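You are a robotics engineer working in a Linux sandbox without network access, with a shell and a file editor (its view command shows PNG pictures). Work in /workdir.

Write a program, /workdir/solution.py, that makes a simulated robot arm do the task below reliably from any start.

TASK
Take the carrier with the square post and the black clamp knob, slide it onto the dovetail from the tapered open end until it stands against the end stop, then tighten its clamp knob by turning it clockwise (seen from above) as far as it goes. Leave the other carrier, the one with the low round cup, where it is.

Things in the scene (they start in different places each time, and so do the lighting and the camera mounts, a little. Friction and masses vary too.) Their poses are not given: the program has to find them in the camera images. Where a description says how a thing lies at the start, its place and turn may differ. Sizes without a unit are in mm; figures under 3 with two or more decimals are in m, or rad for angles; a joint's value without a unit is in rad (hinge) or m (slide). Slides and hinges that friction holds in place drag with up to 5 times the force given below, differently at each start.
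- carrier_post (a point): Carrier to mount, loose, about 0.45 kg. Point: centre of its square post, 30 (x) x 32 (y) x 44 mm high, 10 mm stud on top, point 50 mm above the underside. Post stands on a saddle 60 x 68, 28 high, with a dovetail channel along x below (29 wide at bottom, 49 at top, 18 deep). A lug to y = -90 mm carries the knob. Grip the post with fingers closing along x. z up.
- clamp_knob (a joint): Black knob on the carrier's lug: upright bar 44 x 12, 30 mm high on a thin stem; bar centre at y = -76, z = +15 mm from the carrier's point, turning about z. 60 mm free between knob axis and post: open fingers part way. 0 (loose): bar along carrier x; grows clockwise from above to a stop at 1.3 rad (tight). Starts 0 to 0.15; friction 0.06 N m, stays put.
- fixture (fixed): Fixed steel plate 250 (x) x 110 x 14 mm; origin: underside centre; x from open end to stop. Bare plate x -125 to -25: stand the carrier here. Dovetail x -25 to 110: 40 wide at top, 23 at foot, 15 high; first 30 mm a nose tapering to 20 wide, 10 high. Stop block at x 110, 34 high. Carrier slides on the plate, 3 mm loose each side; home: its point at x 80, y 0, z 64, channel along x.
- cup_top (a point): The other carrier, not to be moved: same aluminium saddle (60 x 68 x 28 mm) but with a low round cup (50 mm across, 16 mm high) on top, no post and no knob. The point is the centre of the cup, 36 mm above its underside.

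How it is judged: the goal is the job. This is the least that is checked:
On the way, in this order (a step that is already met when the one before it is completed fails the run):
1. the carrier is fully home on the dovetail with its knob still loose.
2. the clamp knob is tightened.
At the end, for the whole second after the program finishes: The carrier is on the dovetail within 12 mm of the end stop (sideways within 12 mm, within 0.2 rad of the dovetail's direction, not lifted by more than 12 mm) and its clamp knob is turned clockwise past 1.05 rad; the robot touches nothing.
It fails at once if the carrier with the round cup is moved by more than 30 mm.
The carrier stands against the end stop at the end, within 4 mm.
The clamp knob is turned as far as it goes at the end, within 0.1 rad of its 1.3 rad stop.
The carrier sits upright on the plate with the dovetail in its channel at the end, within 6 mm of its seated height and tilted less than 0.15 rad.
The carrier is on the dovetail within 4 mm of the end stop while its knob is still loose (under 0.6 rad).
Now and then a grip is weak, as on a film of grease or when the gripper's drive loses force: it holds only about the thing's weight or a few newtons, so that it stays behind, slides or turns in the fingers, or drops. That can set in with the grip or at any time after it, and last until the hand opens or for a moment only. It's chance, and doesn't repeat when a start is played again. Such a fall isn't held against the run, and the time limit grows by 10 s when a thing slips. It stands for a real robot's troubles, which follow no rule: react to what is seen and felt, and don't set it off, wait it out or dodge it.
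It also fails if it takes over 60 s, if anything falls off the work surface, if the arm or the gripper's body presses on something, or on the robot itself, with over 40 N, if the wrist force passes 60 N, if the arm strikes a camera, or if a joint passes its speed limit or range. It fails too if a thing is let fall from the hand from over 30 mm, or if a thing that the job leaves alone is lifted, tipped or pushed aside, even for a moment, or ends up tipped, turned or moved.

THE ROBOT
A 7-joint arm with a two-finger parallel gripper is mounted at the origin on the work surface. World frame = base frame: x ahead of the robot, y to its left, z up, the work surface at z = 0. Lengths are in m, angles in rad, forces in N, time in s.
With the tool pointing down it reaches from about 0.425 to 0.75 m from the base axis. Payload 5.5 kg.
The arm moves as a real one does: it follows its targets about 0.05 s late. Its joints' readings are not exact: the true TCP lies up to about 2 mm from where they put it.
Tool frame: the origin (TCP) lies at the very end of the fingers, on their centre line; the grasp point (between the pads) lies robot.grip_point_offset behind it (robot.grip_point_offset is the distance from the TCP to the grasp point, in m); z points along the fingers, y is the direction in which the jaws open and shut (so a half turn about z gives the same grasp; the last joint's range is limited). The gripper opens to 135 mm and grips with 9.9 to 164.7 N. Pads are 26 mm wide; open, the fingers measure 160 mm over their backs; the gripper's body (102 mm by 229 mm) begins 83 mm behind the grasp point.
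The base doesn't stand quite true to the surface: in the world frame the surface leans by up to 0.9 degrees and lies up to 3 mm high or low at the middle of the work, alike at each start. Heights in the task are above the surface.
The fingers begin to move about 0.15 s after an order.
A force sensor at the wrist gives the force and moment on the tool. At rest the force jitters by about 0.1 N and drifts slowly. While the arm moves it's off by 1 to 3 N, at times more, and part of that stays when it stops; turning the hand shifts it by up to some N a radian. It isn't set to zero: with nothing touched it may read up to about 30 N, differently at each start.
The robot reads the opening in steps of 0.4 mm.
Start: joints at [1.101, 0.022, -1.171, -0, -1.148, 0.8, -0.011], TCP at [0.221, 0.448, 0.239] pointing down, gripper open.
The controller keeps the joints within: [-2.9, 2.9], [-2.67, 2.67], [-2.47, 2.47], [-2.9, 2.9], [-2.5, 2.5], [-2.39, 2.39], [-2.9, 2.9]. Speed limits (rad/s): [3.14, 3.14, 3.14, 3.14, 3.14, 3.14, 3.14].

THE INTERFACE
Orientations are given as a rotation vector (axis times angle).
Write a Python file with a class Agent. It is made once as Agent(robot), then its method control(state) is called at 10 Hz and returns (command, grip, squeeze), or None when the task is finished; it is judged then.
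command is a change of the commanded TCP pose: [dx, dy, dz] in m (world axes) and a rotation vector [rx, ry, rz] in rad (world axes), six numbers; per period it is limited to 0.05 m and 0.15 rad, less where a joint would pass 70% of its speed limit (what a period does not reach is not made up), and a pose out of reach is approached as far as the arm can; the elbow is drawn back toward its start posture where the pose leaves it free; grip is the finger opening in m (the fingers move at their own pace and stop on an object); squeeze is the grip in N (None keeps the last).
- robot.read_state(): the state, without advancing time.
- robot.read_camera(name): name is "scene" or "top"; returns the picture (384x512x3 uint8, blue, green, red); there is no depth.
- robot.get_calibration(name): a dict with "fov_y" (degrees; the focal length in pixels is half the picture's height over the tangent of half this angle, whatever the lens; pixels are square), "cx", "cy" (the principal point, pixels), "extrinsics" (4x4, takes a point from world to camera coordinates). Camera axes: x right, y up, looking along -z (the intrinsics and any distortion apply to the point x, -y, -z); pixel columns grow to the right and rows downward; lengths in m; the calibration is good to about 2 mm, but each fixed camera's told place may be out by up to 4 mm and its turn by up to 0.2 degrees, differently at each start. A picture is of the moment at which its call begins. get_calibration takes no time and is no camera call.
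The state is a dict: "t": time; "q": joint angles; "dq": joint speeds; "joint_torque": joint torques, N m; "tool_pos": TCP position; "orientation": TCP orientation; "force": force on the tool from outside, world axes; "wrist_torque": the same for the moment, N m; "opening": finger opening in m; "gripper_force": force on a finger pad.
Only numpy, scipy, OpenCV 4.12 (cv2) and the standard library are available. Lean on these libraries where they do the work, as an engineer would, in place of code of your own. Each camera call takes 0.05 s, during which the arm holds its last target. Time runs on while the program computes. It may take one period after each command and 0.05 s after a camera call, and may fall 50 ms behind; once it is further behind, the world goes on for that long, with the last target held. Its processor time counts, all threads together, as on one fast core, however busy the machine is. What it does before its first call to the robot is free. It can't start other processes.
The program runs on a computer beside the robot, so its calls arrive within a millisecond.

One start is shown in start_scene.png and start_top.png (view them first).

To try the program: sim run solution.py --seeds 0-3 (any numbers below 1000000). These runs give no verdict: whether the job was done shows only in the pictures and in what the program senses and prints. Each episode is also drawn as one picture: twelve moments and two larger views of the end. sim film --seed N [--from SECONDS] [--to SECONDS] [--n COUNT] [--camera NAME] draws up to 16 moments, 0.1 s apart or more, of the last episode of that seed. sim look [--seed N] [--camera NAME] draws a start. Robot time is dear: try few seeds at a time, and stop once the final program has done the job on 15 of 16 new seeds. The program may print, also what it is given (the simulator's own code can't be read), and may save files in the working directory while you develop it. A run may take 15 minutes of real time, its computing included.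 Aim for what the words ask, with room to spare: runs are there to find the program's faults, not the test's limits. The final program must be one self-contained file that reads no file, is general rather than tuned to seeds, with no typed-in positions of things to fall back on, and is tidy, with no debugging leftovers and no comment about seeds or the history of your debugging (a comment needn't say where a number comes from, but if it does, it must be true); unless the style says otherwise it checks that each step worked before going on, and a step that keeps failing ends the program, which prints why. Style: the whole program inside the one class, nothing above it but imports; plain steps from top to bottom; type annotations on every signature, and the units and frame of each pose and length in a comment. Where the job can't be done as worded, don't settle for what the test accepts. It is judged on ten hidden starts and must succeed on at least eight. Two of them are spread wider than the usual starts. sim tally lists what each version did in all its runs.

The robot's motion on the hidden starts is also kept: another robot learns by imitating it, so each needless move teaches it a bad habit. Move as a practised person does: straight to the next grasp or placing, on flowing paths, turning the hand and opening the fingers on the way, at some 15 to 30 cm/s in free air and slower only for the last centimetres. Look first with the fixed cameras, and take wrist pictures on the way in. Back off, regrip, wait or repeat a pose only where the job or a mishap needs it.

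View /workdir/start_scene.png

View /workdir/start_top.png

```bash
cd /workdir; ls -la; sim --help; sim run --help; sim look --help; sim film --help; nproc; python3 -c "import cv2,scipy;print(cv2.__version__,scipy.__version__)"
```

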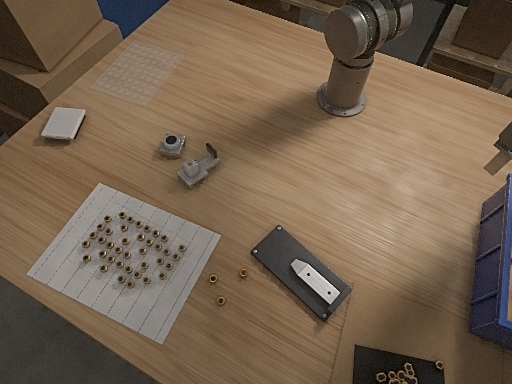

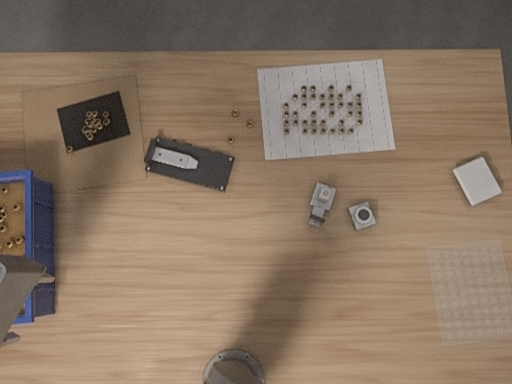

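```text
total 560
drwxr-xr-x  3 agent agent   4096 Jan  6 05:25 .
drwxr-xr-x 23 root  root    4096 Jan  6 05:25 ..
drwxr-xr-x  2 agent agent   4096 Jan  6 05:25 pics
-rw-r--r--  1 agent agent 293766 Jan  1  1970 start_scene.png
-rw-r--r--  1 agent agent 265652 Jan  1  1970 start_top.png
usage: sim [-h] {run,look,film,tally} ...

positional arguments:
  {run,look,film,tally}

options:
  -h, --help            show this help message and exit
usage: sim run [-h] [--seeds SEEDS] [--film] program

positional arguments:
  program

options:
  -h, --help     show this help message and exit
  --seeds SEEDS
  --film
usage: sim look [-h] [--seed SEED] [--camera CAMERA]

options:
  -h, --help       show this help message and exit
  --seed SEED
  --camera CAMERA
usage: sim film [-h] [--seed SEED] [--from START] [--to STOP] [--n N]
                [--camera CAMERA]

options:
  -h, --help       show this help message and exit
  --seed SEED
  --from START
  --to STOP
  --n N
  --camera CAMERA
4
4.12.0 1.16.1
```

```bash
cd /workdir; mkdir -p data; cat > grab.py <<'E'
import numpy as np, pickle, time, os
class Agent:
    def __init__(s, robot):
        s.r=robot
    def control(s, st):
        r=s.r
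        d={'st':st}
        for n in ('scene','top'):
            d[n]=[r.read_camera(n) for _ in range(3)]
            d[n+'_cal']=r.get_calibration(n)
        i=len([f for f in os.listdir('/workdir/data') if f.startswith('s')])
        pickle.dump(d,open(f'/workdir/data/s{i}.pkl','wb'))
        print(i,st,d['scene_cal'],d['top_cal'],[a for a in dir(r) if a[0]!='_'],r.grip_point_offset)
        return None
E
sim run grab.py --seeds 0-1; ls data pics
```

```text
seed 0: ran (1.6 s)
  peaks (forces smoothed over 0.04 s; joint_speed as a share of its limit): {'wrist_N': 0.04, 'joint_speed': 0.0}
  printed:
    0 {'t': 0.0, 'q': array([ 1.10060045e+00,  2.29781666e-02, -1.17156959e+00,  7.78349165e-05,
           -1.14814600e+00,  8.00192242e-01, -1.13951965e-02]), 'dq': array([-1.18074191e-03, -5.18033597e-04, -7.60456298e-04,  9.97273637e-05,
            2.96090150e-04,  1.47780361e-03, -1.85127749e-04]), 'joint_torque': array([-2.85392136e-01, -4.07685465e+01,  3.97229488e+01, -1.77215499e+00,
            5.66655864e+00,  2.01958298e-02,  5.88834944e-02]), 'tool_pos': array([0.221247  , 0.44799033, 0.23796357]), 'orientation': array([ 1.65753909e+00, -2.66739249e+00,  9.54929343e-04]), 'force': array([  4.12233869,   7.68318357, -12.85402537]), 'wrist_torque': array([ 0.34485856, -0.05105388,  0.07880304]), 'gripper_force': 0.0, 'opening': 0.135343} {'fov_y': 57.07209435731899, 'cx': 257.3561301129534, 'cy': 191.52595018887095, 'extrinsics': array([[-0.45561199,  0.89005848,  0.01461573,  0.27715915],
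           [-0.76924002, -0.40192287,  0.49671703,  0.31744332],
           [ 0.4479816 ,  0.21506723,  0.86778948, -1.2254698 ],
           [ 0.        ,  0.        ,  0.        ,  1.        ]])} {'fov_y': 50.245045583105004, 'cx': 261.43142785298164, 'cy': 198.02415014968642, 'extrinsics': array([[-0.00588657, -0.99995841, -0.00696623, -0.07865377],
           [ 0.9848822 , -0.00700361,  0.1730838 , -0.49635687],
           [-0.17312539, -0.00584205,  0.98488247, -1.11477625],
           [ 0.        ,  0.        ,  0.        ,  1.        ]])} ['IKError', 'get_calibration', 'grip_point_offset', 'read_camera', 'read_state'] 0.0115
seed 1: ran (1.6 s)
  peaks (forces smoothed over 0.04 s; joint_speed as a share of its limit): {'wrist_N': 0.04, 'joint_speed': 0.0}
  printed:
    1 {'t': 0.0, 'q': array([ 1.10060353e+00,  2.29809883e-02, -1.17157388e+00,  7.47701623e-05,
           -1.14814513e+00,  8.00200386e-01, -1.14012822e-02]), 'dq': array([-0.00103295, -0.00014268,  0.00116783,  0.00097408,  0.00042296,
            0.00071063,  0.00010443]), 'joint_torque': array([ -0.27682231, -40.70477888,  39.75360426,  -1.69624676,
             5.72336204,   0.04468707,   0.05788506]), 'tool_pos': array([0.22124494, 0.44798622, 0.23796018]), 'orientation': array([ 1.65754408e+00, -2.66737663e+00,  9.70456608e-04]), 'force': array([ 1.07786069, -7.49568516, -3.31920024]), 'wrist_torque': array([ 0.00432484, -0.04899481,  0.10058381]), 'gripper_force': 0.0, 'opening': 0.135343} {'fov_y': 57.07209435731899, 'cx': 257.3561301129534, 'cy': 191.52595018887095, 'extrinsics': array([[-0.39914788,  0.91677772,  0.01412722,  0.24294167],
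           [-0.78978561, -0.35160288,  0.50260731,  0.3360041 ],
           [ 0.46574635,  0.18945716,  0.8643994 , -1.20010656],
           [ 0.        ,  0.        ,  0.        ,  1.        ]])} {'fov_y': 50.245045583105004, 'cx': 261.43142785298164, 'cy': 198.02415014968642, 'extrinsics': array([[-0.01994147, -0.99972936, -0.0119814 , -0.05895996],
           [ 0.98323205, -0.02178226,  0.1810532 , -0.4958022 ],
           [-0.18126518, -0.00817003,  0.98340032, -1.13585529],
           [ 0.        ,  0.        ,  0.        ,  1.        ]])} ['IKError', 'get_calibration', 'grip_point_offset', 'read_camera', 'read_state'] 0.0115
2 run
data:
s0.pkl
s1.pkl

pics:
```

```bash
cd /workdir; sed -i 's/^        print.*$//' grab.py; sim run grab.py --seeds 2-19 | tail -5; ls data pics; sim tally; cat > m.py <<'E'
import pickle,cv2,numpy as np
D=[pickle.load(open(f'data/s{i}.pkl','rb')) for i in range(20)]
for n in ('top','scene'):
    cv2.imwrite(f'{n}_all.png',np.vstack([np.hstack([D[r*4+c][n][0] for c in range(4)]) for r in range(4)]))
E
python3 m.py
```

View /workdir/top_all.png

View /workdir/scene_all.png

```text
seed 18: ran (1.6 s)
  peaks (forces smoothed over 0.04 s; joint_speed as a share of its limit): {'wrist_N': 0.04, 'joint_speed': 0.0}
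seed 19: ran (1.6 s)
  peaks (forces smoothed over 0.04 s; joint_speed as a share of its limit): {'wrist_N': 0.04, 'joint_speed': 0.0}
18 run
data:
s0.pkl
s1.pkl
s10.pkl
s11.pkl
s12.pkl
s13.pkl
s14.pkl
s15.pkl
s16.pkl
s17.pkl
s18.pkl
s19.pkl
s2.pkl
s3.pkl
s4.pkl
s5.pkl
s6.pkl
s7.pkl
s8.pkl
s9.pkl

pics:
version 1, grab.py: 2 runs, on seeds 0-1; peak wrist force 0 N, highest fall 0 mm, largest shift of a thing to be left alone 0 mm
version 2, grab.py: 18 runs, on seeds 2-19; peak wrist force 0 N, highest fall 0 mm, largest shift of a thing to be left alone 0 mm
The program as it stands hasn't run.
```

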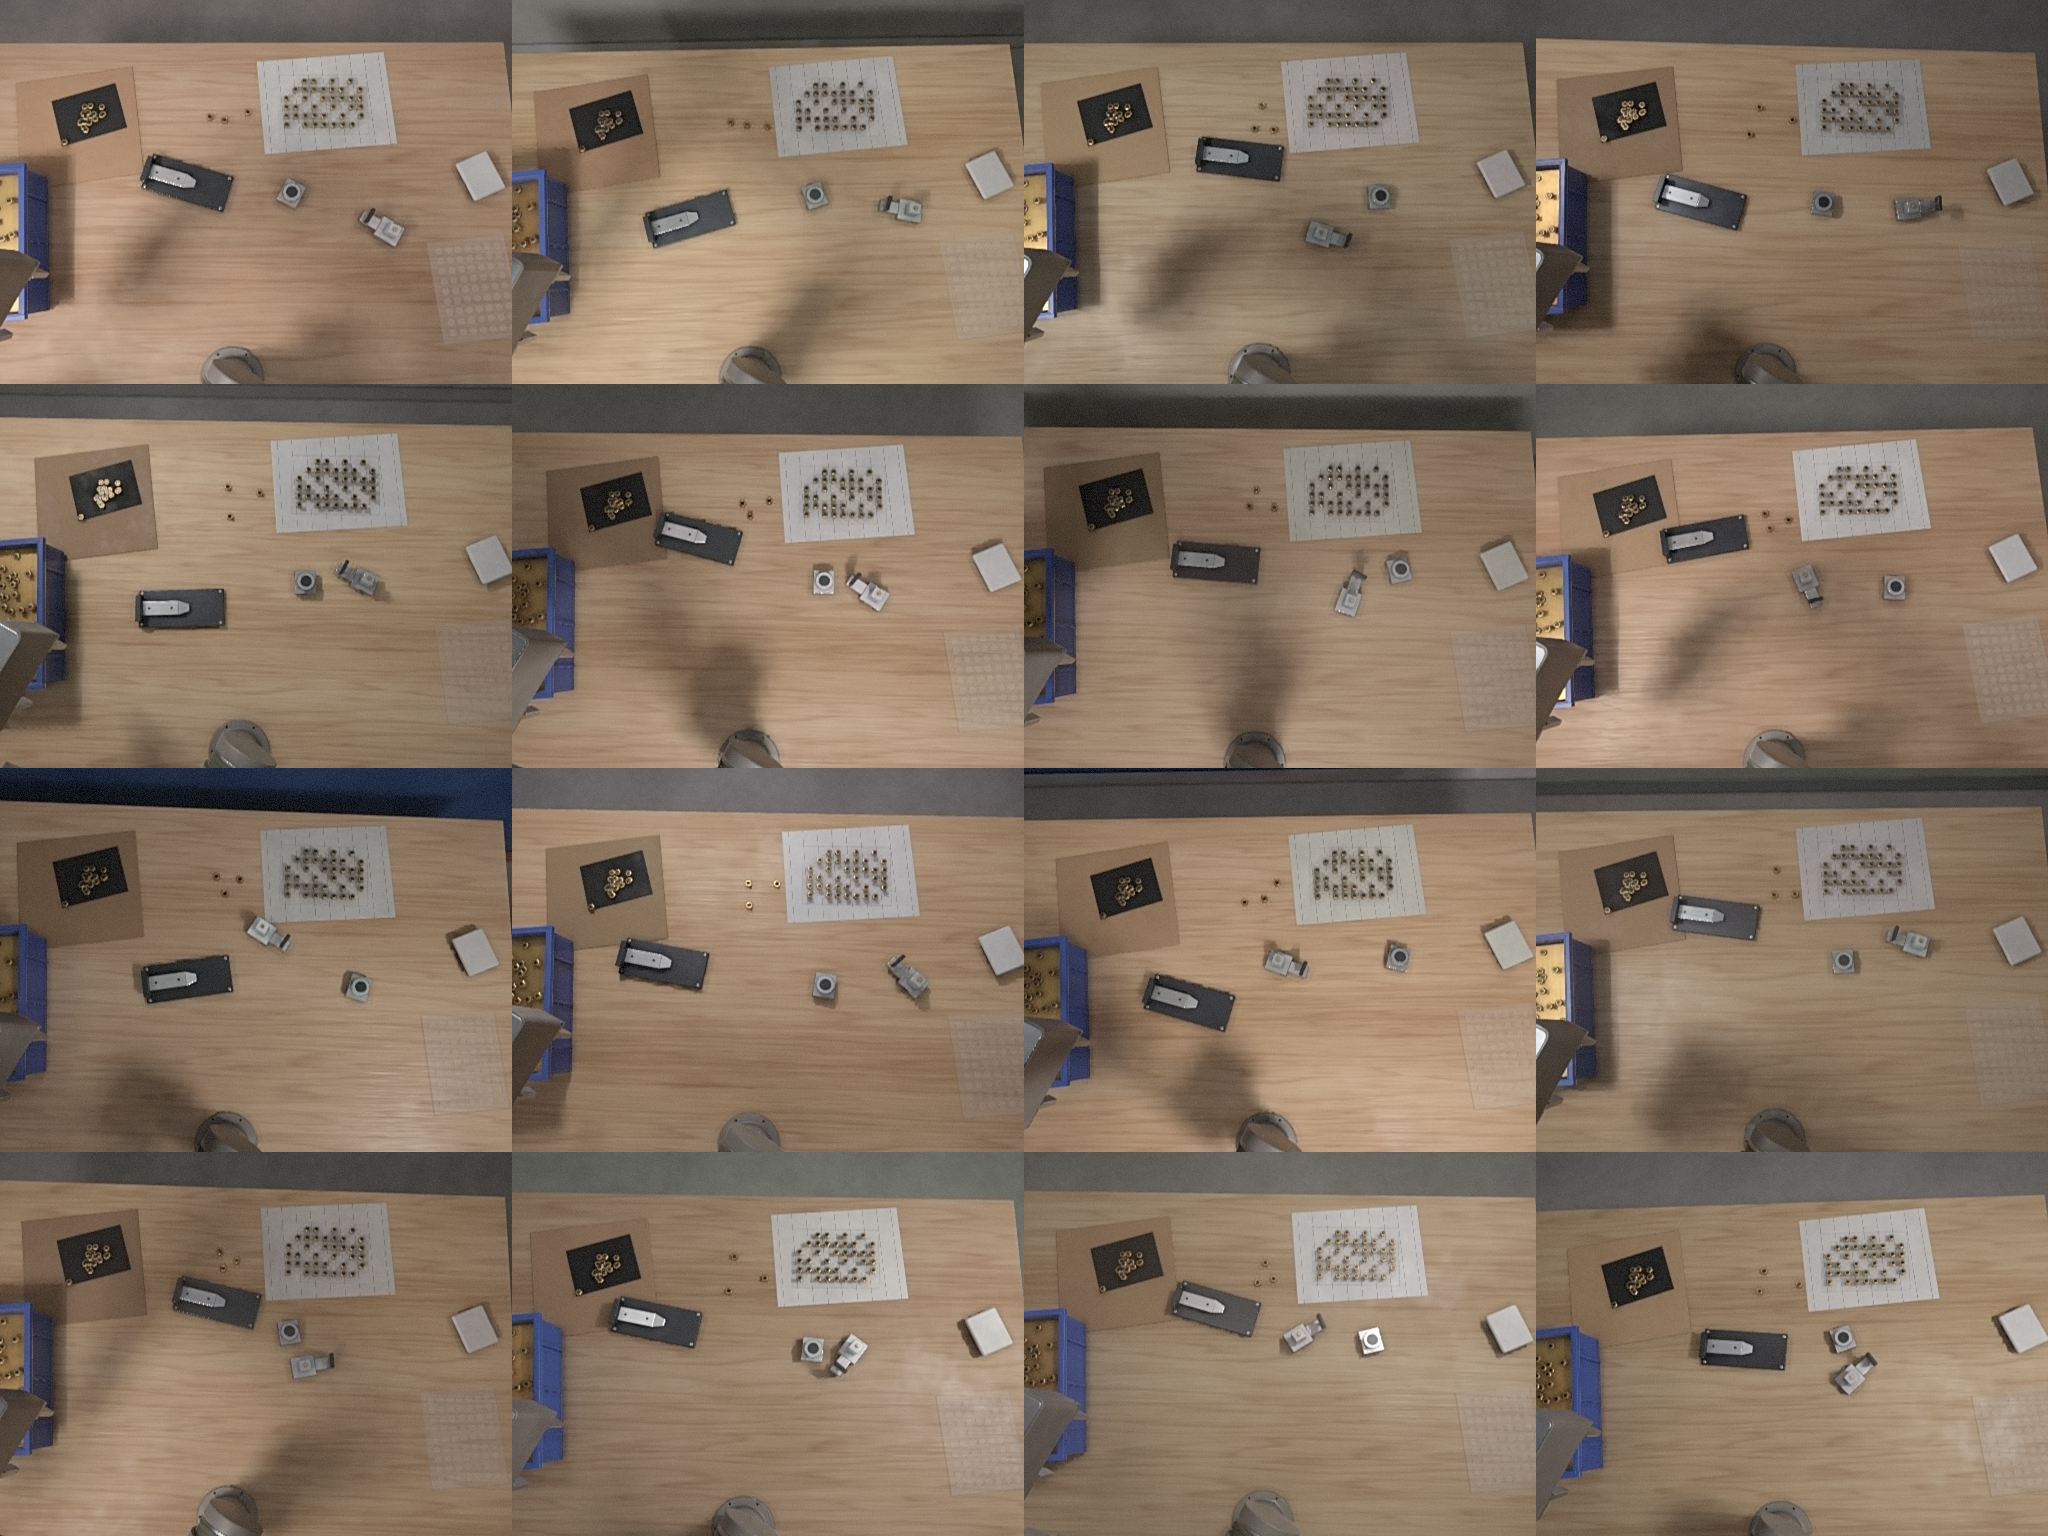

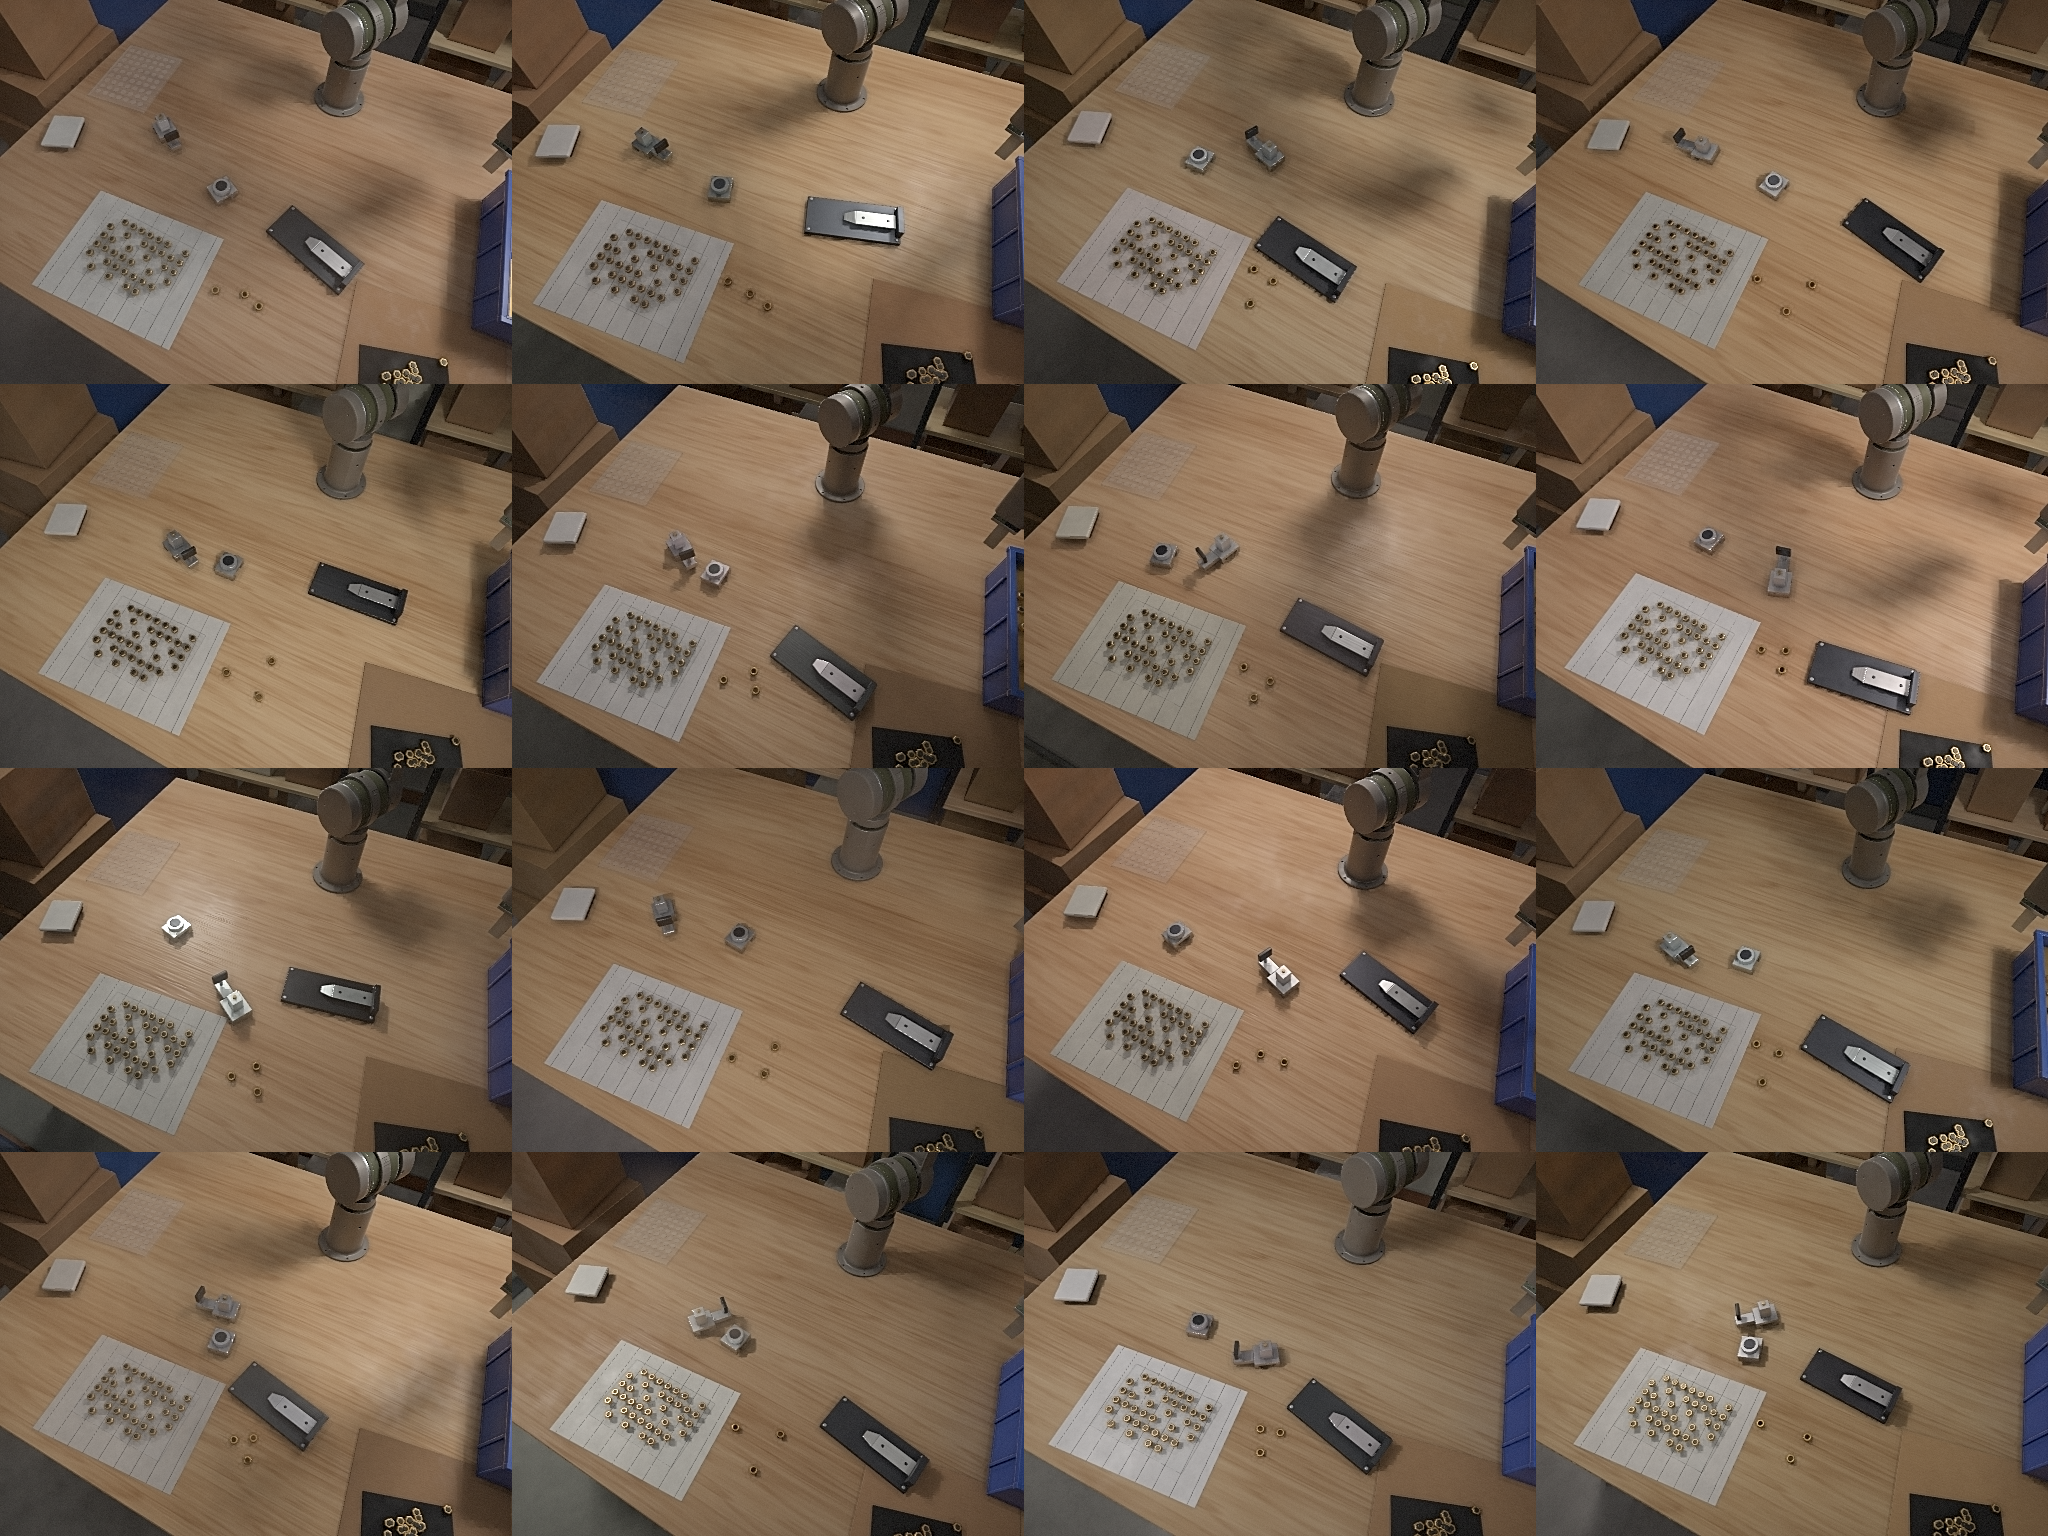

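```bash
cd /workdir; cat > z.py <<'E'
import pickle,cv2,numpy as np
D=[pickle.load(open(f'data/s{i}.pkl','rb')) for i in range(20)]
def crop(i,n,c,h=32,z=8):
    im=np.mean(D[i][n],0).astype(np.uint8)
    return cv2.resize(im[c[1]-h:c[1]+h,c[0]-h:c[0]+h],None,fx=z,fy=z,interpolation=cv2.INTER_CUBIC)
a=[crop(0,'top',(382,228)),crop(5,'top',(350,205)),crop(10,'top',(262,195)),crop(3,'top',(382,208))]
b=[crop(0,'scene',(167,132)),crop(5,'scene',(175,170)),crop(10,'scene',(255,205)),crop(3,'scene',(160,147))]
c=[crop(0,'top',(187,183),64,4),crop(0,'scene',(315,250),64,4),crop(7,'top',(168,155),64,4),crop(7,'scene',(327,293),64,4)]
cv2.imwrite('z.png',np.vstack([np.hstack(a),np.hstack(b),np.hstack(c)]))
print(np.std(np.array(D[0]['top'],float),0).mean())
E
python3 z.py
```

View /workdir/z.png

```text
1.6204348761844356
```

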